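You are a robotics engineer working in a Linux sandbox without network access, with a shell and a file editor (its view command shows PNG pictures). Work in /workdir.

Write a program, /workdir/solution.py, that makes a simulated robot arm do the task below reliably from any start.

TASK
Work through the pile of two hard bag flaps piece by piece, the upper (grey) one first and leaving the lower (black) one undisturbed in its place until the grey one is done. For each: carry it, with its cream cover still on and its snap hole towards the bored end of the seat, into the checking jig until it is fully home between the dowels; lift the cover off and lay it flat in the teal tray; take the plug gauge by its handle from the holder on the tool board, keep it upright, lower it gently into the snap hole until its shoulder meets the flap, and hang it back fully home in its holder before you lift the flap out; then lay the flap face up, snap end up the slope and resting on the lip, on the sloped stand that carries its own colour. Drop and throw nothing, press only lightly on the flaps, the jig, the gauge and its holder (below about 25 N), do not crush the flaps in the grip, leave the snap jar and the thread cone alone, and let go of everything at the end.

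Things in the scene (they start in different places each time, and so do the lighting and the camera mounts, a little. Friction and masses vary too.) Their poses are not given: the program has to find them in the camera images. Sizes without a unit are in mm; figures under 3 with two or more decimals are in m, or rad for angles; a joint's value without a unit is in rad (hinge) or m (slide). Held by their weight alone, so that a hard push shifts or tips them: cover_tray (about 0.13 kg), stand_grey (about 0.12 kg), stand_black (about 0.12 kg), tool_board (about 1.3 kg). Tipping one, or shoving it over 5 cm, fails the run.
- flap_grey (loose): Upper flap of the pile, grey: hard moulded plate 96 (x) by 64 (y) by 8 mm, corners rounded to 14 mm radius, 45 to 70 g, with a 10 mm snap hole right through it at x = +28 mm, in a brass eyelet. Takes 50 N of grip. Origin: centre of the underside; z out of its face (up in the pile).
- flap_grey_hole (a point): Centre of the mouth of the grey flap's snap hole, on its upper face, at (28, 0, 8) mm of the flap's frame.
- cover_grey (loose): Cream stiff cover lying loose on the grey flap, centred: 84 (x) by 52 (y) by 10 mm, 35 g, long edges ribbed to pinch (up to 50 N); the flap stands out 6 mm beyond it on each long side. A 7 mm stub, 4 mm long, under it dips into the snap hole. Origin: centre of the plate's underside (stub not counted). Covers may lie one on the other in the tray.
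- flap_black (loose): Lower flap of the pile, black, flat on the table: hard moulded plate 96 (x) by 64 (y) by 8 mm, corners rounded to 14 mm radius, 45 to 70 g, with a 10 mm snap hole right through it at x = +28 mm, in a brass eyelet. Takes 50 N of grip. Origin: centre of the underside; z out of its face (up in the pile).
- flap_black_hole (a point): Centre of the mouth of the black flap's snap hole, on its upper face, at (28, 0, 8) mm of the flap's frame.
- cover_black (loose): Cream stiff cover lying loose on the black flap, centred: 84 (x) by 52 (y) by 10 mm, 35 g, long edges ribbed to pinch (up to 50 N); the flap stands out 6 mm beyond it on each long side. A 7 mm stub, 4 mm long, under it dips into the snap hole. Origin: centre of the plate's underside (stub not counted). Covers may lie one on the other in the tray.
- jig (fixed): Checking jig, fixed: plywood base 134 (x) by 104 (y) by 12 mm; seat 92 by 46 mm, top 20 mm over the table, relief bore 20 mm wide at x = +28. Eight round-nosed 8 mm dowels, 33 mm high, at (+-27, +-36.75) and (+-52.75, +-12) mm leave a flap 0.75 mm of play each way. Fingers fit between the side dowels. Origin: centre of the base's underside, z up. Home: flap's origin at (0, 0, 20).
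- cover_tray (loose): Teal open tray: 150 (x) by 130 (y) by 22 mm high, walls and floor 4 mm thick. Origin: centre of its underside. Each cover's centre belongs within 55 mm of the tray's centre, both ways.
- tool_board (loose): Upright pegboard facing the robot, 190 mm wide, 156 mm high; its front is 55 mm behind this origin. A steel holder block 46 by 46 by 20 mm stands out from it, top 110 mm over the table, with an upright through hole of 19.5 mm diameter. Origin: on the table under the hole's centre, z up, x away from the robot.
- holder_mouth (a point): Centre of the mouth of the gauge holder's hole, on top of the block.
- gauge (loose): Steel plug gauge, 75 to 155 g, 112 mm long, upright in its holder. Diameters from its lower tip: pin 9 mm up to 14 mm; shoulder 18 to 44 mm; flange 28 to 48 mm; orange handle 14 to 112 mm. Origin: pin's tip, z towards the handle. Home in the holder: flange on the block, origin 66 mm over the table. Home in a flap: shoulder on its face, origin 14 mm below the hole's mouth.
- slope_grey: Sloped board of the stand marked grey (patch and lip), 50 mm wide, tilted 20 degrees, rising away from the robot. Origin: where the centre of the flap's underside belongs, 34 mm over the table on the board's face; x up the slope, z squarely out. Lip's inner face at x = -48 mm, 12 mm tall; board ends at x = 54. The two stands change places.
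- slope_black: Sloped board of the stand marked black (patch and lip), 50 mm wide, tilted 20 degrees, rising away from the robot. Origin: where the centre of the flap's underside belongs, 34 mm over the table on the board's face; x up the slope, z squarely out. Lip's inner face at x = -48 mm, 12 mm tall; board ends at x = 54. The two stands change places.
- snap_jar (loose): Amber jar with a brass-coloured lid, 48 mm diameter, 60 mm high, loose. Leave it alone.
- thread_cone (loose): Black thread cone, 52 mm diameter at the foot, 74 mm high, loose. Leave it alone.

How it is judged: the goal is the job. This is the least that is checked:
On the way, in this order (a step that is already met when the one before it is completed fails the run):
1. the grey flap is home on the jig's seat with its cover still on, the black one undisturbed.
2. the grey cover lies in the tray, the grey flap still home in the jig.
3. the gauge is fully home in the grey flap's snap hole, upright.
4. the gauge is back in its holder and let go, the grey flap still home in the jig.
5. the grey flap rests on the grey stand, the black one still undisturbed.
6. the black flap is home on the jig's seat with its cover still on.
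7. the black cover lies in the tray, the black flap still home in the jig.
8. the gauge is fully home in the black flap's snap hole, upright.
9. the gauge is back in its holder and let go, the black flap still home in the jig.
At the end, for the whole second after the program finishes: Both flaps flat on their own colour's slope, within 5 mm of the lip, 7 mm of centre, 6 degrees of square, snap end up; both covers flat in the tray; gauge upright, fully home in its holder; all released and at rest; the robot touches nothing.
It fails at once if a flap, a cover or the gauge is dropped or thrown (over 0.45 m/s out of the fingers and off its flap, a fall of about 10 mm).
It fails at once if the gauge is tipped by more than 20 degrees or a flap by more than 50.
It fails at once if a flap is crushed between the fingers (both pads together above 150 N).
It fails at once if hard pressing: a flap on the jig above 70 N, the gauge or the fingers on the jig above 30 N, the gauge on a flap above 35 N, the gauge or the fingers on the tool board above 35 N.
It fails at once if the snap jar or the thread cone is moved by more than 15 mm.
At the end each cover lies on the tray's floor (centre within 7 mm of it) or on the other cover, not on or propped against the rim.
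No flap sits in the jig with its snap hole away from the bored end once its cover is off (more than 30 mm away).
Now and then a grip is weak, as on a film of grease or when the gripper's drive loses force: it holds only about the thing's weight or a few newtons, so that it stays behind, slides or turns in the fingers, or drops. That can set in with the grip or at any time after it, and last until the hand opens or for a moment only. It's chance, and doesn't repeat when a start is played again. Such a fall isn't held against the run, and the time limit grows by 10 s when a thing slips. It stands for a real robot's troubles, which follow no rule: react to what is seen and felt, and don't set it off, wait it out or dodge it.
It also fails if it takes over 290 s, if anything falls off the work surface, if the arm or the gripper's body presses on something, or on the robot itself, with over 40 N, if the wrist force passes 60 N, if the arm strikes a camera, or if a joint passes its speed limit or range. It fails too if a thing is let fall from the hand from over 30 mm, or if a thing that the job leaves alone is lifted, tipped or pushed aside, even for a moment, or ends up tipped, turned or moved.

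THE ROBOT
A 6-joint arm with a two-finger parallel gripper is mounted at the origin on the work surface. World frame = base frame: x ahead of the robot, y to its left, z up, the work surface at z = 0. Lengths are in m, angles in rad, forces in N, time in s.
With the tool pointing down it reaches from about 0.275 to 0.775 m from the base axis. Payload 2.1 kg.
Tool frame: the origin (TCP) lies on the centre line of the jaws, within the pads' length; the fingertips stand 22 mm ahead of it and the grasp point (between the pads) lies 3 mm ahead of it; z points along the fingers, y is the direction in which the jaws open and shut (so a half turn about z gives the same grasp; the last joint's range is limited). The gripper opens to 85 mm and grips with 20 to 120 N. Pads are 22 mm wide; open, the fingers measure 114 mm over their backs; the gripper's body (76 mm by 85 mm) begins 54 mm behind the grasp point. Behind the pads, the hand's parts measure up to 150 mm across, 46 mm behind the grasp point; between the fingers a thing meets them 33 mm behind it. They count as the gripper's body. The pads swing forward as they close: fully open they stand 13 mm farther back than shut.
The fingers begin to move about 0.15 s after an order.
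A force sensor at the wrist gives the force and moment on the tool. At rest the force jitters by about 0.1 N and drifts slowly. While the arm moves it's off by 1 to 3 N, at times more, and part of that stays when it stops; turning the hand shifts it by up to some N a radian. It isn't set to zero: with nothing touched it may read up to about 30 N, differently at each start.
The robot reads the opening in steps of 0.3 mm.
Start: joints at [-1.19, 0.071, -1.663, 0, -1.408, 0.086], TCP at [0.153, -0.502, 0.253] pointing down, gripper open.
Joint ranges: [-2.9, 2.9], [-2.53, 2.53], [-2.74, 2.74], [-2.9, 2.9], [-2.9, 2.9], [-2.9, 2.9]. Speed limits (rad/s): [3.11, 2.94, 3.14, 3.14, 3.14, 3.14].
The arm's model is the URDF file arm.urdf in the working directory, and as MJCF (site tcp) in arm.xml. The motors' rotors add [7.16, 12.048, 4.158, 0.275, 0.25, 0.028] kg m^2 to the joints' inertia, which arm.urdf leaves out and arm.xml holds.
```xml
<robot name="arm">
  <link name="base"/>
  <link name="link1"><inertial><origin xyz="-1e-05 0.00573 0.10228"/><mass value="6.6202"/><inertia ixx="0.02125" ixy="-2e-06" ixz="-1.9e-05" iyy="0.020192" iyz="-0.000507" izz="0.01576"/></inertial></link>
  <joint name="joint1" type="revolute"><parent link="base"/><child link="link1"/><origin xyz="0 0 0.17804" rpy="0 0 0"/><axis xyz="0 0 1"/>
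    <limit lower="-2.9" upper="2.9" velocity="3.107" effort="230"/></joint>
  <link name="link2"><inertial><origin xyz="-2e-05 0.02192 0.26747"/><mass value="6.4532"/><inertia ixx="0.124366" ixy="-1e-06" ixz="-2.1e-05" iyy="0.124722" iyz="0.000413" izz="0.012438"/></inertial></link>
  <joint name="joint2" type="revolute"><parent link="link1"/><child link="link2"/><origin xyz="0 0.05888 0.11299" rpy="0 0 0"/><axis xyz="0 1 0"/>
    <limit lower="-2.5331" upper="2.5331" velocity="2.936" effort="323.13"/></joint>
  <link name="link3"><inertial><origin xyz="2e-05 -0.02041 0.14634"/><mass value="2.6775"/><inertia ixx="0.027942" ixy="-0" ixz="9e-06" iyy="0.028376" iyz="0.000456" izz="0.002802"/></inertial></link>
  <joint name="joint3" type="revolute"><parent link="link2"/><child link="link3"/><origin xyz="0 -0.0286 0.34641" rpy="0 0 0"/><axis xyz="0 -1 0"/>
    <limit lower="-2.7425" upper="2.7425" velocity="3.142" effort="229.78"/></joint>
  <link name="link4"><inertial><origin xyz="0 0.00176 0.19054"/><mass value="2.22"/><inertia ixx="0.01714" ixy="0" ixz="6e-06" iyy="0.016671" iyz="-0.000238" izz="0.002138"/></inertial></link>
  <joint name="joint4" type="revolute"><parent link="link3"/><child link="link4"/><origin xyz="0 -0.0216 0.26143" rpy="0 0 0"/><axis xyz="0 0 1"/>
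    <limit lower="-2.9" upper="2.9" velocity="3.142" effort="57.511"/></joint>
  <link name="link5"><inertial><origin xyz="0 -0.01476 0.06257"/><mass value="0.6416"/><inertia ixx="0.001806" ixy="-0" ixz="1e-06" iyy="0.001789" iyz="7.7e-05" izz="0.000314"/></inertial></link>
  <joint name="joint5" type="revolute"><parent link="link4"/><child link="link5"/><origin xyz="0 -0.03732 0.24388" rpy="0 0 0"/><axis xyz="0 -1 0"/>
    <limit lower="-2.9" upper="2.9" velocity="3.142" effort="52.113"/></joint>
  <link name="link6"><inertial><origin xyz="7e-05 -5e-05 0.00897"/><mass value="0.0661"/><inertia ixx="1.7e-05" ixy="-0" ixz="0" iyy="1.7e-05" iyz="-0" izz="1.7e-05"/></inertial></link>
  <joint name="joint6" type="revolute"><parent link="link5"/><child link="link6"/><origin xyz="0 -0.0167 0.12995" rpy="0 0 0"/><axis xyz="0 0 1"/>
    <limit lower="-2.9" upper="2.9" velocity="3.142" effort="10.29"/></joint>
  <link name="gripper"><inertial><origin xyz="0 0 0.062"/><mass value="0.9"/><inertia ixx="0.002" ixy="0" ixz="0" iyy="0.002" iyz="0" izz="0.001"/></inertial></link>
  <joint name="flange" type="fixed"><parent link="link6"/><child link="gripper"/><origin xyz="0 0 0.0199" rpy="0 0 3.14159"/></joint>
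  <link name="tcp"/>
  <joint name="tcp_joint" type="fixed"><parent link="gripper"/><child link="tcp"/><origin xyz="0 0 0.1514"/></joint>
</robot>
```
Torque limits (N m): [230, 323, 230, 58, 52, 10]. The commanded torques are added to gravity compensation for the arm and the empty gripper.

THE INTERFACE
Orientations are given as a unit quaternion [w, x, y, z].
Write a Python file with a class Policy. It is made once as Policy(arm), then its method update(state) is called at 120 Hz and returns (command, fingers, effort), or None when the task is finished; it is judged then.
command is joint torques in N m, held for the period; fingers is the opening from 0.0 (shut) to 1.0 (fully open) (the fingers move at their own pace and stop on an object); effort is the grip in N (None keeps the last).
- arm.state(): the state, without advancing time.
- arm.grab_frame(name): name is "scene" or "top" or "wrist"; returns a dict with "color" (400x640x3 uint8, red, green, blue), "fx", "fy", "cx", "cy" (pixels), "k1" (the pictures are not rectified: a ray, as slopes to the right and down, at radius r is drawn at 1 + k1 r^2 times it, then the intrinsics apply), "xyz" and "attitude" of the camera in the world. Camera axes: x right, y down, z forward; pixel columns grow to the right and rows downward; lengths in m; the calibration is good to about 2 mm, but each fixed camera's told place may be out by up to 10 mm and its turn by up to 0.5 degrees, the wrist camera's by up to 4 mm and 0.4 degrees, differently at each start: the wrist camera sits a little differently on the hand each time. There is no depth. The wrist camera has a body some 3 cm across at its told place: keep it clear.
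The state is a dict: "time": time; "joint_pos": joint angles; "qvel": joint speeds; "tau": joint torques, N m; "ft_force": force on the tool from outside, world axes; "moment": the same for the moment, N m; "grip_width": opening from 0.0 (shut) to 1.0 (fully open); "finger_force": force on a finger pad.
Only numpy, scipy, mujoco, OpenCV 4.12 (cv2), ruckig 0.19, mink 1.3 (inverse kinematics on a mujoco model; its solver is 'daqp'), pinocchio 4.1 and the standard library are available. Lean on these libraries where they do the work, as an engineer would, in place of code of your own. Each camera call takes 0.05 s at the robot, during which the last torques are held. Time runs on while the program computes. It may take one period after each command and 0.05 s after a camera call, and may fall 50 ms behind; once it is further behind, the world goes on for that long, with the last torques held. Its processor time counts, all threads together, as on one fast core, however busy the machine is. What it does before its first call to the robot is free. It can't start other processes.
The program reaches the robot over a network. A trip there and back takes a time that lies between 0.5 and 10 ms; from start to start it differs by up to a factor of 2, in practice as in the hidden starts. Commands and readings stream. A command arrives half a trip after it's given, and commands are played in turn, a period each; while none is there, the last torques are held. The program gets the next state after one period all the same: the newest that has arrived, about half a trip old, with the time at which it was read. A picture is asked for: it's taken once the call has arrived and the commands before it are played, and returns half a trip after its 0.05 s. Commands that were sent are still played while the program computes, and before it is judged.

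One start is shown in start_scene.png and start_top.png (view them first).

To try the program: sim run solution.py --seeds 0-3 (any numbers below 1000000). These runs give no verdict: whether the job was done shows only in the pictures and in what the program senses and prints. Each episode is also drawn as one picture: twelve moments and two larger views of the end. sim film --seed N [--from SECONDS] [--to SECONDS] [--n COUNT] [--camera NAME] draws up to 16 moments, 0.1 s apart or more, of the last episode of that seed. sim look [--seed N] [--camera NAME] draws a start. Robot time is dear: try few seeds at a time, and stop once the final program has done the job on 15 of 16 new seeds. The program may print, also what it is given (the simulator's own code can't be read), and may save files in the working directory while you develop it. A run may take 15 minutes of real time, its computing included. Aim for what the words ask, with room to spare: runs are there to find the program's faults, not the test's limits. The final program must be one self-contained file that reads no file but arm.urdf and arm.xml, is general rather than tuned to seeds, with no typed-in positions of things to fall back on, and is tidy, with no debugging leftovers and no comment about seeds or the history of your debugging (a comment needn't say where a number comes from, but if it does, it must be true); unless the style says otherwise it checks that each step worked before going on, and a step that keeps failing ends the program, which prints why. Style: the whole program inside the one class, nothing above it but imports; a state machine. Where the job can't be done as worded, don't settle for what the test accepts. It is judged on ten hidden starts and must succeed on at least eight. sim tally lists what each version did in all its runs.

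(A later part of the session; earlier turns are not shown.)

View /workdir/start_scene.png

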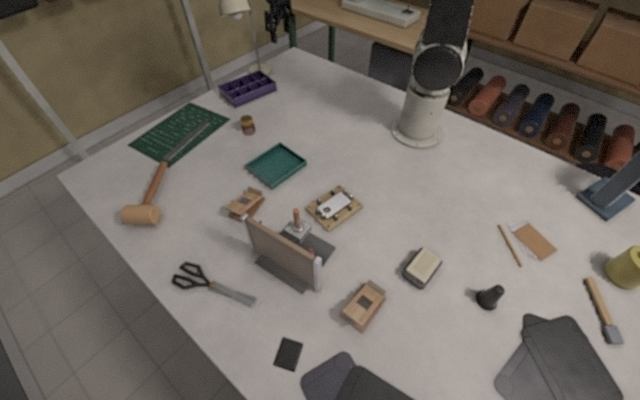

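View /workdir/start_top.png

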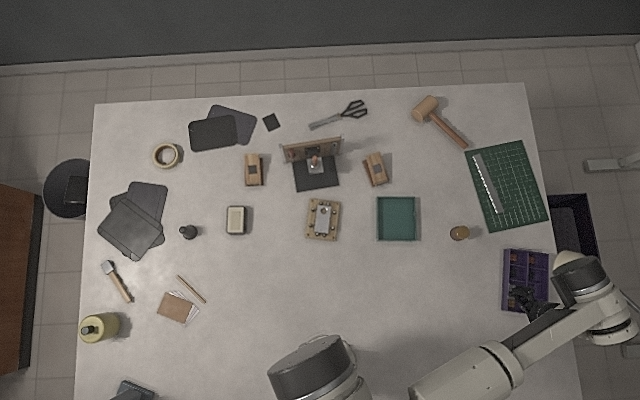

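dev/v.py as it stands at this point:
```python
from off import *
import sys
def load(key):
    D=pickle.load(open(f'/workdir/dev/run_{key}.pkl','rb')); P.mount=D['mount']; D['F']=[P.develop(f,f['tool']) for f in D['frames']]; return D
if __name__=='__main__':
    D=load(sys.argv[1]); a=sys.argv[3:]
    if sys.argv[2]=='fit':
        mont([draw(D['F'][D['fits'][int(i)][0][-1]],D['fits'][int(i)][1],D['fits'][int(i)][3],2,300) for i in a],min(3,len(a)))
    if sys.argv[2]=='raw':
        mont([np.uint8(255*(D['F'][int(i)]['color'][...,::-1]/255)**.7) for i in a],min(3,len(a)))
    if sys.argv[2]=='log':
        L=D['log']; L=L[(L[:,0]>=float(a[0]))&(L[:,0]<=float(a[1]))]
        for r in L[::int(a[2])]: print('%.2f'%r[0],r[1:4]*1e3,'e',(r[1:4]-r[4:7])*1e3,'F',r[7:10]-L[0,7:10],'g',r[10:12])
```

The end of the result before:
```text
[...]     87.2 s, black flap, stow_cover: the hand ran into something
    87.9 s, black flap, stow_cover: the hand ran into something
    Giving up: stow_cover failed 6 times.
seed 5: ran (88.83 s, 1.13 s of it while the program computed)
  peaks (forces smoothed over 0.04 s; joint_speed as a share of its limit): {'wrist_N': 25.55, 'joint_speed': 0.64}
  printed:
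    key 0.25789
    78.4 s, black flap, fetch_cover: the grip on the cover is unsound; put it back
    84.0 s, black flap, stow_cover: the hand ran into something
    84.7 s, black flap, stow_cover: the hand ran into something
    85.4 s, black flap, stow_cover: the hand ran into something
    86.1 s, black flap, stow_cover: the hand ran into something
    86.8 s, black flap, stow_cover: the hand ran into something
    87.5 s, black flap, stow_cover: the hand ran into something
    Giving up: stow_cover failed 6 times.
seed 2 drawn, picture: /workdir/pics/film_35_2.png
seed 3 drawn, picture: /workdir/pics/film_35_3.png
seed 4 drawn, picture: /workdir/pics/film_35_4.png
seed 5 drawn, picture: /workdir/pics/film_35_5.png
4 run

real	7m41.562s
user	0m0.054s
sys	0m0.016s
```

```bash
cd /workdir/dev; python3 v.py 0.25789 log 83.8 84.2 3; cut -c1-150 run_0.27336.txt; grep -B12 -A3 "== fetch_gauge" run_0.26080.txt | tail -16 | cut -c1-150; cd ..; sim film --seed 5 --from 83.9 --to 84.1 --n 2 --camera wrist
```

```text
83.83 [ 433.15 -237.8    38.72] e [0.08 0.08 0.04] F [0. 0. 0.] g [51.04 21.01]
83.85 [ 433.15 -237.79   38.72] e [0.08 0.09 0.13] F [-0.02  0.11 -0.06] g [51.04 21.01]
83.88 [ 433.12 -237.78   38.61] e [0.06 0.12 0.4 ] F [-0.24  0.13  0.5 ] g [51.04 21.01]
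83.90 [ 433.1  -237.78   38.18] e [0.03 0.16 0.68] F [ 0.03 -0.02  0.75] g [51.04 21.01]
83.92 [ 433.06 -237.8    37.34] e [-0.01  0.21  0.85] F [0.11 0.08 0.73] g [51.04 21.01]
83.95 [ 433.07 -237.84   36.16] e [-0.01  0.24  0.9 ] F [0.15 0.05 0.75] g [51.04 21.01]
83.97 [ 433.04 -237.88   34.77] e [-0.03  0.26  0.8 ] F [-0.04 -0.24  1.1 ] g [51.04 21.01]
84.00 [ 433.04 -238.01   33.65] e [-0.04  0.16  0.1 ] F [-1.31  6.17 36.53] g [51.04 40.08]
84.03 [ 432.93 -238.23   33.49] e [-0.15 -0.06 -0.16] F [ 0.42  4.54 23.88] g [51.04 34.67]
84.05 [ 433.12 -238.35   33.97] e [ 0.05 -0.18 -0.03] F [-0.7   0.35  8.14] g [51.04 24.82]
84.08 [ 433.09 -238.33   34.47] e [ 0.01 -0.16 -0.17] F [-0.36 -0.19  0.09] g [51.04 21.28]
84.10 [ 433.13 -238.37   35.15] e [ 0.05 -0.2  -0.35] F [-0.41 -0.4  -0.26] g [51.04 21.01]
84.12 [ 433.25 -238.42   36.01] e [ 0.17 -0.25 -0.46] F [-0.64 -0.52 -0.79] g [51.04 21.01]
84.15 [ 433.36 -238.47   36.97] e [ 0.29 -0.3  -0.4 ] F [-0.11 -0.35  0.04] g [51.04 21.01]
84.17 [ 433.36 -238.46   37.77] e [ 0.28 -0.29 -0.32] F [-0.24 -0.61  0.61] g [51.04 21.01]
84.20 [ 433.32 -238.43   38.36] e [ 0.24 -0.26 -0.16] F [ 0.08 -0.43  0.44] g [51.04 21.01]
0.00 == survey  wall 0
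0.68 == calibrate  wall 6
8.93 best#2 [4] jig 0.83 [468.44  15.46   0.    -6.06   0.     0.  ]
8.93 fit#3 [2, 3, 4, 5, 6] jig 0.85 [469.25  14.23   0.    -6.03   0.     0.  ] d [ 0.93 -1.14  0.    0.    0.    0.46]
8.93 == locate_fixtures  wall 39
9.80 best#6 [7] gauge 1.00 [639.39  -9.88  66.     5.99   0.     0.  ]
10.86 best#9 [8] stand 0.78 [620.78 213.27  34.    -0.68 -20.     0.  ]
12.36 best#12 [9] stand 0.78 [ 643.   -187.64   34.     -5.52  -20.     -0.  ]
13.32 best#15 [10] tray 0.93 [ 472.51 -237.65    0.    -17.03    0.      0.  ]
15.12 best#18 [11] covered 0.78 [444.45 233.88  18.     3.44   0.     0.  ]
15.12 == fetch_flap  wall 62
15.67 best#21 [12] covered 0.67 [444.47 233.93  18.     3.6    0.     0.  ]
15.67 fit#22 [12] covered 0.81 [444.28 234.68  17.39   3.25   4.06   2.83] d [-0.15  0.76 -0.61 49.66 70.77 -7.86]
18.11 fit#23 [13] covered 0.60 [442.86 233.63  41.22   3.5    4.47  -0.  ] d [-1.51 -0.2  -0.75  0.09 77.75 -1.63]
18.11 best#60 [13] covered 0.60 [442.86 233.63  41.22   3.5    4.47  -0.  ]
20.43 press left 1.71 push 3.5
20.59 fit#61 [14] covered 0.56 [444.31 234.04  20.16   3.56   1.14   0.02] d [-0.07 -0.02  0.29  0.03 19.45 -0.91]
21.44 == fetch_flap  wall 89
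22.18 best#64 [15] covered 0.62 [445.57 234.31  19.82   3.8    0.     0.  ]
22.18 fit#65 [15] covered 0.91 [445.42 236.11  18.59   3.73   1.78   6.98] d [ -0.03   1.8   -1.23 121.9   30.99  -3.11]
24.61 fit#66 [16] covered 0.66 [445.03 234.01  39.1    3.82   0.85  -0.01] d [-0.43 -0.2  -2.88 -0.02 14.47  0.43]
24.61 best#103 [16] covered 0.67 [444.93 234.01  39.2    3.8    1.16  -0.01]
27.57 press left -3.02 push 3.2
27.73 fit#104 [17] covered 0.65 [445.74 234.43  16.97   3.79   0.18   0.  ] d [ 0.19  0.03  0.02 -0.02  2.87 -0.77]
28.57 == fetch_flap  wall 114
29.31 best#107 [18] covered 0.69 [446.15 234.36  16.9    3.83   0.     0.  ]
29.31 fit#108 [18] covered 0.89 [445.77 236.16  18.81   3.86   1.54   6.11] d [ -0.26   1.82   1.91 106.67  26.92  -0.85]
31.77 fit#109 [19] covered 0.62 [445.58 234.12  42.1    3.9    0.46  -0.01] d [-0.47 -0.12  0.14 -0.03  7.78  1.15]
31.77 == seat_flap  wall 126
33.12 fit#110 [20] covered 0.62 [468.73  14.32  41.88  -5.94   0.29  -0.  ] d [-0.49 -0.1  -0.11  0.02  5.07  2.  ]
35.12 press left -1.24 push 4.3
35.27 fit#111 [21] covered 0.63 [468.73  14.21  19.1   -5.99   0.53   0.01] d [-0.53 -0.09  0.1   0.13  9.33  1.38]
36.85 best#114 [22] covered 0.65 [469.25  14.04  18.93  -6.03   0.     0.  ]
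36.85 fit#115 [22] covered 0.89 [469.28  16.27  20.42  -5.96   1.93   7.65] d [ -0.21   2.22   1.49 133.54  33.65  -1.01]
36.85 == fetch_cover  wall 148
37.33 best#118 [23] cover 0.68 [468.65  14.1   26.93  -5.96   0.     0.  ]
37.33 fit#119 [23] cover 0.86 [468.74  14.84  26.56  -6.41   5.17   5.29] d [  0.01   0.75  -0.37  92.55  89.77 -12.05]
39.74 fit#120 [24] cover 0.65 [468.44  13.69  49.02  -5.88   1.69  -0.  ] d [-0.01 -0.35  0.1   0.08 29.02  1.43]
39.74 == stow_cover  wall 165
41.67 fit#121 [25] cover 0.75 [ 503.37 -247.66   51.05 -106.95   -4.14    0.01] d [  1.5   -0.08   2.07   0.09 -15.52   0.23]
41.67 best#158 [25] cover 0.75 [ 503.44 -247.51   50.74 -106.93   -3.86    0.01]
42.45 fit#159 [26] cover 0.72 [ 503.79 -246.67   18.62 -107.05   -3.43    0.01] d [ 0.11  0.    0.18  0.07 -2.62 -0.02]
43.52 press left 1.20 push 3.5
43.71 fit#160 [27] cover 0.76 [ 503.65 -247.08    7.8  -107.03   -3.63   -0.01] d [ 0.09  0.01  0.06 -0.11 -6.42  0.45]
45.27 best#163 [28] cover 0.82 [ 505.56 -247.27    7.73 -106.86   -3.27    0.  ]
45.27 fit#164 [28] cover 0.86 [ 505.21 -247.74    8.58 -106.85   -5.69   -1.49] d [  0.6   -0.2    0.82 -25.96 -42.14  -0.41]
45.27 == find_hole  wall 184
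47.87 best#167 [29] flap 0.81 [469.23  14.49  20.    -6.     0.     0.  ]
47.87 fit#168 [29] flap 0.80 [469.22  14.5   20.08  -5.99   0.56   0.08] d [-0.01  0.    0.08  1.45  9.74  0.17]
47.87 == fetch_gauge  wall 192
49.53 best#171 [30] gauge 1.00 [639.29  -9.79  66.     5.98   0.     0.  ]
52.70 fit#172 [31] held gauge 0.91 [638.46  -9.82 118.84   5.98  -0.01  -0.05] d [-0.84  0.07 -1.15 -0.95 -0.16 -0.  ]
52.70 == plug_hole  wall 209
53.65 fit#173 [32] held gauge 0.91 [496.1   11.67 117.64   6.02  -0.34  -0.02] d [-1.05  0.23 -2.32 -0.34 -6.18 -0.  ]
53.65 best#318 [32] held gauge 0.91 [496.    11.67 117.75   6.02  -0.23  -0.01]
55.78 fit#319 [33] held gauge 0.92 [497.    11.46  37.8    5.99  -0.1   -0.03] d [-0.04  0.   -0.28 -0.16 -1.89 -0.  ]
58.19 press left -2.49 push 4.8
58.35 fit#320 [34] held gauge 0.90 [497.14  11.58  11.98   5.98   0.    -0.04] d [ 0.14  0.06  0.31 -0.44 -0.15  0.  ]
58.35 == withdraw_gauge  wall 230
59.52 fit#321 [35] held gauge 0.92 [496.96  11.5  119.55   5.98  -0.02  -0.02] d [-0.13 -0.01 -0.3  -0.11 -0.35 -0.  ]
59.52 == hang_gauge  wall 234
60.47 fit#322 [36] held gauge 0.86 [639.3   -9.84 120.62   5.97   0.21  -0.01] d [-0.03 -0.1   0.52 -0.35  3.91  0.  ]
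63.97 press left -2.36 push 4.5
64.12 fit#323 [37] held gauge 0.84 [638.69  -9.92  64.73   5.96   0.48   0.  ] d [-0.11 -0.1   0.95 -0.16  7.14  0.  ]
66.10 best#326 [38] gauge 1.00 [640.03  -9.63  63.78   5.97   0.     0.  ]
66.10 == unload_flap  wall 251
67.72 best#329 [39] flap 0.82 [469.68  14.54  20.    -5.86   0.     0.  ]
67.72 fit#330 [39] flap 0.80 [469.67  14.52  20.14  -5.85   0.52  -0.38] d [-0.01 -0.03  0.14 -6.59  9.12  0.13]
69.72 WEAK
70.03 fit#331 [40] flap 0.61 [469.    14.72  25.72  -5.72   0.91   0.02] d [-0.59  0.1   0.24  0.3  15.98  2.37]
71.54 press left -3.01 push 1.5
71.69 fit#332 [41] flap 0.59 [469.19  14.71  20.01  -5.73   0.63   0.02] d [-0.5   0.09  3.05  0.28 11.01  2.23]
71.69 best#369 [41] flap 0.60 [469.21  14.7   20.06  -5.74   0.61   0.01]
72.77 == unload_flap  wall 285
73.52 best#372 [42] flap 0.80 [469.67  14.82  20.04  -5.62   0.63   0.02]
73.52 fit#373 [42] flap 0.79 [469.67  14.78  20.09  -5.64   0.61  -0.5 ] d [ 0.   -0.04  0.05 -9.01 -0.33 -0.26]
75.48 firm
76.07 fit#374 [43] flap 0.66 [469.47  14.84  42.8   -5.66   0.26   0.03] d [-0.09  0.06  0.26  0.16 -6.62 -0.79]
76.07 == shelve_flap  wall 301
78.03 fit#375 [44] flap 0.67 [615.33 213.37  53.38  -0.6  -20.06  -0.02] d [-0.34  0.08  0.08  0.42 -1.62  1.29]
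79.48 press left -0.06 push 3.9
81.06 best#378 [45] flap 0.85 [620.92 213.52  34.16  -0.66 -20.     0.  ]
81.06 fit#379 [45] flap 0.85 [620.88 213.48  34.17  -0.65 -19.85  -0.66] d [ -0.04  -0.04   0.02 -11.47   2.68   0.09]
81.06 == next_piece  wall 321
81.08 == fetch_flap  wall 321
82.49 best#382 [46] covered 0.67 [444.74 233.99   0.     3.58   0.     0.  ]
82.49 fit#383 [46] covered 0.72 [444.37 235.19  -0.82   3.     3.88   4.46] d [ -0.3    1.22  -0.82  78.12  67.21 -12.71]
84.47 WEAK
84.51 firm
84.80 fit#384 [47] covered 0.69 [444.5  233.61   8.96   3.63  -1.99  -0.02] d [  0.01  -0.17  -2.6    0.02 -35.25   0.95]
84.80 best#421 [47] covered 0.71 [444.43 233.61   8.84   3.63  -1.85  -0.01]
86.94 press left 0.05 push 3.5
87.79 == fetch_flap  wall 361
88.53 best#424 [48] covered 0.65 [445.07 233.99   0.15   3.78   0.     0.  ]
88.53 fit#425 [48] covered 0.85 [444.7  234.86  -1.09   3.38   4.04   3.31] d [-0.31  0.88 -1.24 58.01 70.27 -8.99]
91.03 fit#426 [49] covered 0.63 [443.85 233.83  41.29   3.7    1.06   0.  ] d [-1.13 -0.13 -0.67  0.17 18.33 -1.49]
91.03 == seat_flap  wall 379
92.39 fit#427 [50] covered 0.62 [466.27  14.55  40.75  -6.24   7.57  -0.02] d [ -2.95  -0.15  -1.23  -0.08 132.17  -3.29]
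92.39 best#464 [50] covered 0.70 [468.73  14.35  41.23  -6.07  -1.91   0.02]
94.36 press left -0.01 push 6.1
95.92 best#467 [51] covered 0.62 [469.26  14.17  20.17  -6.     0.     0.  ]
95.92 fit#468 [51] covered 0.78 [468.83  15.24  18.67  -6.45   4.99   4.17] d [ -0.54   1.02  -1.51  72.99  86.7  -11.05]
95.92 == fetch_cover  wall 401
96.40 best#471 [52] cover 0.72 [469.78  14.03  28.17  -6.17   0.     0.  ]
96.40 fit#472 [52] cover 0.89 [469.36  14.59  26.69  -6.65   5.42   3.85] d [ -0.48   0.51  -1.49  67.57  94.22 -11.46]
98.82 fit#473 [53] cover 0.76 [469.37  13.86  49.25  -6.12   1.39  -0.  ] d [-0.24 -0.27 -0.9   0.03 23.86  0.87]
98.82 == stow_cover  wall 418
100.76 fit#474 [54] cover 0.78 [ 441.24 -228.37   51.16 -107.     -4.29   -0.  ] d [  1.19  -0.15   0.98  -0.18 -18.03  -0.55]
101.38 fit#475 [55] cover 0.81 [ 441.34 -228.25   19.11 -107.05   -3.99    0.  ] d [  0.97  -0.1    0.66  -0.11 -12.72  -0.73]
101.55 == stow_cover  wall 430
102.09 fit#476 [56] cover 0.82 [ 441.05 -228.57   19.04 -107.03   -4.13   -0.01] d [  1.04  -0.12   0.76  -0.1  -14.54  -0.47]
102.26 == stow_cover  wall 433
102.83 fit#477 [57] cover 0.83 [ 441.09 -228.44   18.95 -107.1    -4.     -0.  ] d [  0.97  -0.1    0.68  -0.08 -12.45  -0.75]
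103.00 == stow_cover  wall 436
103.56 fit#478 [58] cover 0.81 [ 441.08 -228.47   19.04 -107.06   -4.06    0.  ] d [  1.03  -0.12   0.77  -0.04 -13.58  -0.62]
103.72 == stow_cover  wall 439
104.27 fit#479 [59] cover 0.83 [ 441.13 -228.43   18.93 -107.04   -4.01    0.  ] d [  0.98  -0.1    0.66  -0.   -12.7   -0.21]
104.43 == stow_cover  wall 442
104.97 fit#480 [60] cover 0.82 [ 441.11 -228.45   18.95 -107.09   -4.09    0.01] d [  0.99  -0.09   0.67  -0.   -14.01  -1.18]
37.33 fit#80 [24] cover 0.86 [ 506.82 -258.99    7.51  -95.17   -3.98   -0.  ] d [  0.45  -0.12  -0.7    0.   -12.58  -0.89]
38.89 best#83 [25] cover 0.76 [ 508.21 -258.89    8.19  -95.19   -3.27    0.  ]
38.89 fit#84 [25] cover 0.86 [ 508.2  -259.44    7.97  -95.17   -5.66    0.27] d [  0.53   0.04  -0.25   4.68 -41.77   0.47]
38.89 == find_hole  wall 161
41.60 best#87 [26] flap 0.85 [473.8   -4.48  20.    13.42   0.     0.  ]
41.60 fit#88 [26] flap 0.85 [473.79  -4.47  20.26  13.44   0.32   0.13] d [-0.    0.01  0.26  2.33  5.62  0.29]
41.60 == fetch_gauge  wall 171
43.20 best#91 [27] gauge 1.00 [625.42  19.92  66.    -3.01   0.     0.  ]
46.38 fit#92 [28] held gauge 0.89 [624.71  20.22 117.88  -3.01  -0.43  -0.01] d [-0.74  0.26 -2.1  -0.11 -7.43 -0.  ]
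46.38 best#237 [28] held gauge 0.89 [624.6   20.18 118.12  -3.01  -0.27  -0.01]
50.33 press left -2.11 push 3.6
50.48 fit#238 [29] held gauge 0.83 [624.83  19.9   63.28  -3.04  -0.04  -0.04] d [-0.35  0.04 -0.73 -0.36 -1.24 -0.  ]
51.51 == fetch_gauge  wall 208
52.53 best#241 [30] gauge 1.00 [626.13  19.9   64.05  -3.04   0.     0.  ]
56.33 fit#242 [31] held gauge 0.91 [625.53  20.06 120.05  -3.04  -0.55  -0.02] d [-0.62  0.03  0.09 -0.43 -9.53 -0.01]
56.33 == plug_hole  wall 225
picture: /workdir/pics/part_0_5.png
```

View /workdir/pics/part_0_5.png

```bash
cd /workdir/dev; python3 - <<'E'
from v import *
D=load('0.27336'); ims=[]
for i,k,sz in ((21,3,200),(23,2,300),(114,3,200),(427,2,300),(475,2,300),(173,4,150)):
    F=D['fits'][i]; ims.append(draw(D['F'][F[0][-1]],F[1],F[2] if i in(23,427,173) else F[3],k,sz))
mont(ims,3)
E
python3 v.py 0.27336 log 41.8 42.9 5
```

View /workdir/pics/m.png

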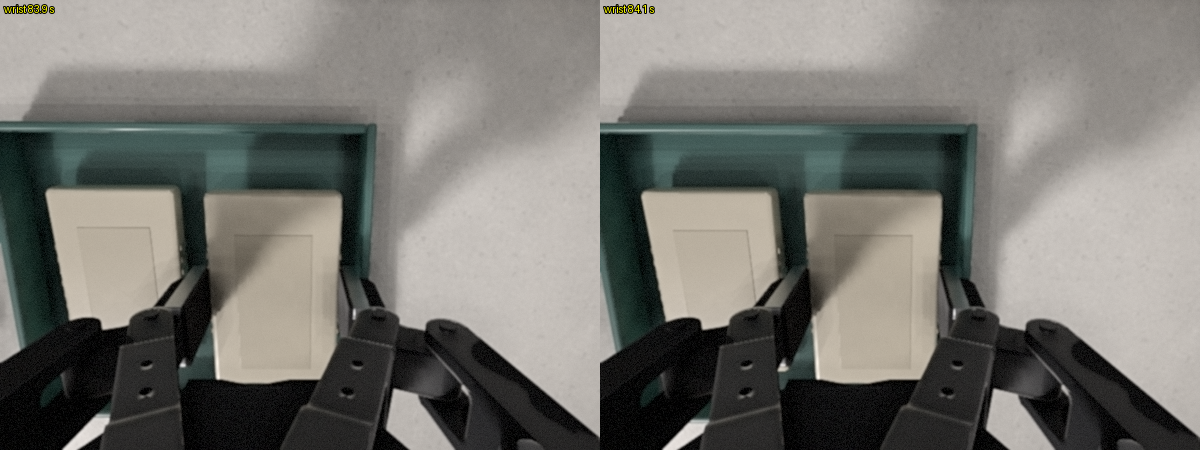

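```text
41.83 [ 504.15 -245.34   69.2 ] e [ 0.05  0.14 -0.03] F [0. 0. 0.] g [51.04 20.99]
41.88 [ 504.13 -245.35   69.11] e [0.03 0.12 0.41] F [ 0.16 -0.07  0.63] g [51.04 20.99]
41.92 [ 504.07 -245.43   68.01] e [-0.05 -0.02  1.12] F [ 0.4  -0.03  1.44] g [51.04 20.99]
41.96 [ 504.05 -245.47   65.24] e [-0.11 -0.16  1.64] F [0.49 0.21 1.29] g [51.04 20.99]
42.00 [ 504.09 -245.38   60.88] e [-0.14 -0.21  1.87] F [0.15 0.19 0.6 ] g [51.04 20.99]
42.04 [ 504.16 -245.2    55.45] e [-0.13 -0.2   1.81] F [ 0.27 -0.35  0.7 ] g [51.04 20.99]
42.08 [ 504.24 -244.99   49.73] e [-0.11 -0.17  1.54] F [ 0.34  0.01 -0.52] g [51.04 20.99]
42.12 [ 504.32 -244.78   44.44] e [-0.1  -0.11  1.11] F [0.59 0.91 0.06] g [51.04 20.99]
42.17 [ 504.37 -244.63   40.26] e [-0.09 -0.07  0.6 ] F [ 0.5   0.07 -0.99] g [51.04 20.99]
42.21 [ 504.42 -244.53   37.63] e [-0.06 -0.04  0.18] F [ 0.03 -0.08 -1.26] g [51.04 20.99]
42.25 [ 504.44 -244.5    36.56] e [-0.05 -0.04 -0.08] F [ 0.34  0.12 -1.01] g [51.04 20.99]
42.29 [ 504.51 -244.51   36.59] e [ 0.02 -0.05  0.01] F [ 0.39  0.04 -0.24] g [51.04 20.99]
42.33 [ 504.53 -244.52   36.63] e [ 0.04 -0.06  0.06] F [ 0.49  0.26 -0.38] g [51.04 20.99]
42.38 [ 504.54 -244.52   36.65] e [ 0.05 -0.06  0.07] F [ 0.38  0.26 -0.13] g [51.04 20.99]
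42.48 [ 504.53 -244.52   36.63] e [ 0.04 -0.05  0.16] F [ 0.37  0.27 -0.18] g [51.04 20.99]
42.52 [ 504.49 -244.5    36.3 ] e [0.01 0.01 0.63] F [ 0.47 -0.19  0.59] g [51.04 20.99]
42.56 [ 504.43 -244.5    34.91] e [-0.02  0.1   0.93] F [0.35 0.05 0.71] g [51.04 20.99]
42.60 [ 504.36 -244.57   32.68] e [-0.06  0.15  0.83] F [-0.33 -0.02  0.14] g [51.04 20.99]
42.64 [ 504.3  -244.66   30.44] e [-0.08  0.16  0.48] F [-1.28  0.71  3.15] g [51.04 22.61]
42.68 [ 504.18 -244.7    28.95] e [-0.19  0.18  0.1 ] F [-0.41  0.31  0.32] g [51.04 21.26]
42.73 [ 504.17 -244.7    28.45] e [-0.19  0.19 -0.15] F [-0.37 -0.04  0.27] g [51.04 21.33]
42.77 [ 504.25 -244.74   28.57] e [-0.11  0.16 -0.02] F [0.19 0.17 0.03] g [51.04 21.24]
42.81 [ 504.22 -244.75   28.56] e [-0.14  0.15 -0.03] F [ 0.11  0.13 -0.12] g [51.04 21.22]
42.85 [ 504.23 -244.74   28.56] e [-0.13  0.16 -0.03] F [-0.02  0.14 -0.19] g [51.04 21.23]
42.89 [ 504.27 -244.76   28.56] e [-0.09  0.14 -0.03] F [-0.02  0.12 -0.05] g [51.04 21.24]
```

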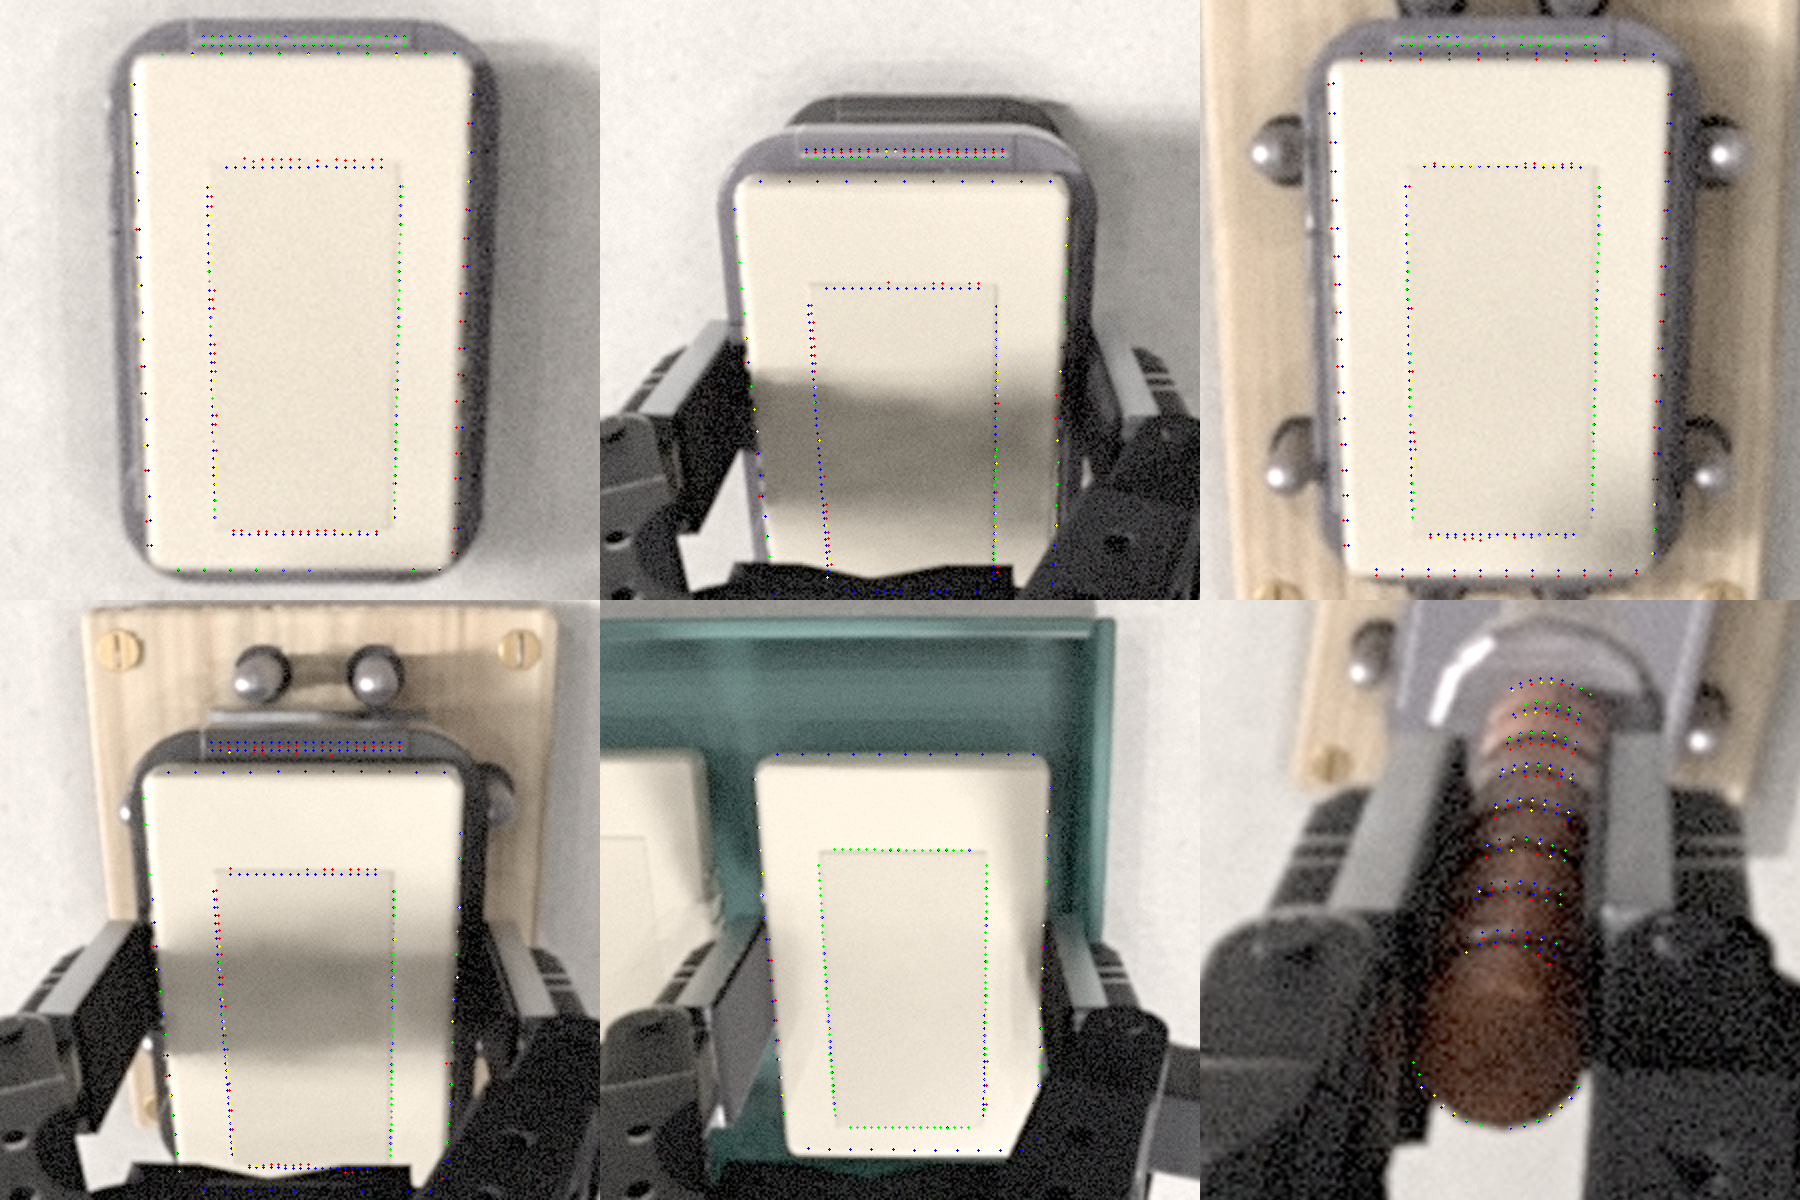

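```bash
cd /workdir/dev; mkdir -p b1; mv run_0* b1/; cp run_a.pkl b1/run_a.pkl; grep -c WEAK b1/*.txt; cat > t8.py <<'E'
from v import *
cv2.setNumThreads(1)
def dataset(pat):
  S=[]
  for n in sorted(glob.glob(pat)):
    D=pickle.load(open(n,'rb')); l=D['log']; prev=None
    for i,f in enumerate(D['frames']):
        if f['holding'] and not prev:
            k=np.searchsorted(l[:,0],f['t']); k0=k
            while l[k0,-1]: k0-=1
            z=l[k0+1,3]-f['held'][2,3]; nom=np.array({'covered':[0,.018,.02],'cover':[.028],'flap':[.02],'gauge':[.066,.014]}[f['holding']]); zt=nom[np.abs(nom-z).argmin()]
            held=P.pose(z=z-zt)@f['held']
        if f['holding']:
            k=np.searchsorted(l[:,0],f['t'])
            if l[k0+1:k,11].min()>10: S.append((n[-11:-4],i,f['holding'],P.develop(f,f['tool']),D['mount'],f['tool']@held))
        prev=f['holding']
  return S
def ev(S,kind,name,edges,fre=None,show=False):
    P.edges['x']=np.vstack(edges); o=[]
    for n,i,k,f,P.mount,g in S:
        if k==kind:
            p,sc=P.fit([f],'x',g,fre or P.PINCHED); o.append([*(P.offset(g,p)*1e3)[[0,2,4]],sc])
            if show: print(n,i,np.array(o[-1]))
    o=np.array(o); print(f'{kind:8}{name:22}',len(o),'mean',o.mean(0),'sd',o.std(0),'max',np.abs(o[:,:3]).max(0),'minshare',o[:,3].min().round(2))
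if __name__=='__main__':
    S=dataset('b1/*.pkl'); L,W=P.LIGHT,P.WARM
    def outline(c,z=6.5,d=5): 
        a=[P.arc(34,18,z,14,c,0,90),P.arc(34,-18,z,14,c,270,360)]
        for x in a: x[:,9]=d/1e3
        return a+[P.line(48,-18,48,18,z,c,d),P.line(16,-32,34,-32,z,c,d),P.line(34,32,16,32,z,c,d)]
    st=[P.line(45.2,-16,45.2,16,8,L),P.line(43.8,-16,43.8,16,8,-L)]
    sides=lambda z,c,w=26:[P.line(-25,-w,39,-w,z,c),P.line(39,w,-25,w,z,c)]
    pan=lambda z:[P.box(-35,25,15,z,-L)]
    ev(S,'covered','now',[P.edges['covered']])
    ev(S,'covered','outline+st',outline(-L-W)+st)
    ev(S,'covered','outline+st+sidesW',outline(-L-W)+st+sides(16.5,W))
    ev(S,'covered','outline+st+sidesWL',outline(-L-W)+st+sides(16.5,W+L))
    ev(S,'covered','outline+st+sidesWL+pan',outline(-L-W)+st+sides(16.5,W+L)+[pan(18)[0][::2]])
    ev(S,'covered','st+sidesWL',st+sides(16.5,W+L))
    ev(S,'covered','st+boxWL+pan',st+[P.box(-42,42,26,16.5,W+L,np.inf)]+pan(18))
    ev(S,'covered','st+boxWL+pan/2',st+[P.box(-42,42,26,16.5,W+L,np.inf)]+[pan(18)[0][::2]])
    ev(S,'cover','now',[P.edges['cover']])
    ev(S,'cover','boxW',[P.box(-42,42,26,8.5,W,7)])
    ev(S,'cover','boxWL+pan',[P.box(-42,42,26,8.5,W+L/4,np.inf)]+pan(10))
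    ev(S,'cover','boxWL+pan/2',[P.box(-42,42,26,8.5,W+L/4,np.inf)]+[pan(10)[0][::2]])
    ev(S,'flap','now',[P.edges['flap']])
    ev(S,'gauge','now',[P.edges['held gauge']])
    gr=lambda z0,r,w=.9:[P.arc(0,0,z+s*w,r,s*L,-40,30) for z in np.arange(z0,106,8) for s in (1,-1)]
    for z0,r,zt,rt,zb in ((57,7,111,6.6,48),(57,6.7,111,6.6,48),(57,6.7,111,7,48),(56,7,111,7,48),(56,7.2,111,6.6,48),(56,7,110,7,48)):
        ev(S,'gauge',str((z0,r,zt,rt,zb)),gr(z0,r)+[P.arc(0,0,zt,rt,W,90,250),P.arc(0,0,zb,7,W,-50,40)]*3)
    ev(S,'gauge','rings',gr(56,7.2))
E
python3 t8.py
```

```text
b1/run_0.24774.txt:0
b1/run_0.25789.txt:1
b1/run_0.26080.txt:2
b1/run_0.27336.txt:2
covered now                    30 mean [-0.73 -0.83 29.23  0.63] sd [ 0.77  1.03 41.68  0.06] max [  2.99   3.05 133.12] minshare 0.52
covered outline+st             30 mean [-0.88  1.75 62.66  0.74] sd [ 0.97  1.92 65.75  0.1 ] max [  2.21   4.14 131.32] minshare 0.48
covered outline+st+sidesW      30 mean [-0.78  1.19 47.43  0.53] sd [ 0.63  1.54 45.2   0.07] max [  1.71   3.17 116.55] minshare 0.39
covered outline+st+sidesWL     30 mean [-0.42  0.25  9.87  0.73] sd [0.31 0.64 8.08 0.05] max [ 1.4   1.25 27.69] minshare 0.63
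covered outline+st+sidesWL+pan 30 mean [-0.39  0.37 13.71  0.68] sd [0.27 0.71 8.05 0.05] max [ 1.04  1.25 27.87] minshare 0.57
covered st+sidesWL             30 mean [-0.32  0.28  9.36  0.86] sd [0.23 0.64 7.81 0.07] max [ 1.    1.14 27.14] minshare 0.68
covered st+boxWL+pan           30 mean [-0.2   0.09  6.55  0.54] sd [ 0.24  0.84 14.64  0.06] max [ 1.02  1.88 34.91] minshare 0.43
covered st+boxWL+pan/2         30 mean [-0.23  0.21  7.29  0.55] sd [ 0.23  0.71 10.46  0.04] max [ 0.99  1.18 24.5 ] minshare 0.48
cover   now                    43 mean [ 0.67  0.56 -7.8   0.77] sd [ 0.49  0.54 13.41  0.06] max [ 1.55  1.15 30.07] minshare 0.65
cover   boxW                   43 mean [-0.86  1.22 -8.38  0.51] sd [ 0.6   1.   23.3   0.13] max [ 1.9   3.92 60.51] minshare 0.15
cover   boxWL+pan              43 mean [0.38 0.59 8.1  0.69] sd [ 0.3   0.49 15.29  0.07] max [ 0.91  1.28 29.02] minshare 0.52
cover   boxWL+pan/2            43 mean [0.33 0.5  8.04 0.65] sd [ 0.29  0.51 15.21  0.08] max [ 0.87  1.27 28.99] minshare 0.48
flap    now                    9 mean [-0.2   0.06  0.54  0.68] sd [ 0.21  0.22 10.45  0.05] max [ 0.54  0.42 24.2 ] minshare 0.62
gauge   now                    33 mean [-0.89 -1.23 -0.36  0.88] sd [0.44 1.76 8.22 0.06] max [ 1.44  6.98 19.92] minshare 0.73
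gauge   (57, 7, 111, 6.6, 48)  33 mean [-1.4  -0.83  7.27  0.85] sd [0.44 1.83 8.11 0.05] max [ 1.79  7.71 28.01] minshare 0.73
gauge   (57, 6.7, 111, 6.6, 48) 33 mean [-1.1   0.61 15.08  0.82] sd [0.48 1.82 7.65 0.05] max [ 1.61  9.05 35.98] minshare 0.71
gauge   (57, 6.7, 111, 7, 48)  33 mean [-1.56 -1.39  9.1   0.79] sd [0.49 1.79 8.14 0.06] max [ 2.21  6.99 28.8 ] minshare 0.68
gauge   (56, 7, 111, 7, 48)    33 mean [ -2.11  -5.4  -15.59   0.86] sd [0.46 1.75 9.08 0.05] max [ 2.68  7.16 31.69] minshare 0.75
gauge   (56, 7.2, 111, 6.6, 48) 33 mean [ -1.65  -4.18 -15.91   0.87] sd [0.4  1.75 8.92 0.06] max [ 2.19  6.1  29.3 ] minshare 0.71
gauge   (56, 7, 110, 7, 48)    33 mean [-1.44 -2.71 -8.28  0.86] sd [0.28 0.99 7.48 0.06] max [ 1.99  5.31 20.26] minshare 0.72
gauge   rings                  33 mean [-0.85  0.17 -0.88  0.88] sd [0.25 0.17 2.75 0.08] max [1.44 0.64 6.97] minshare 0.7
```

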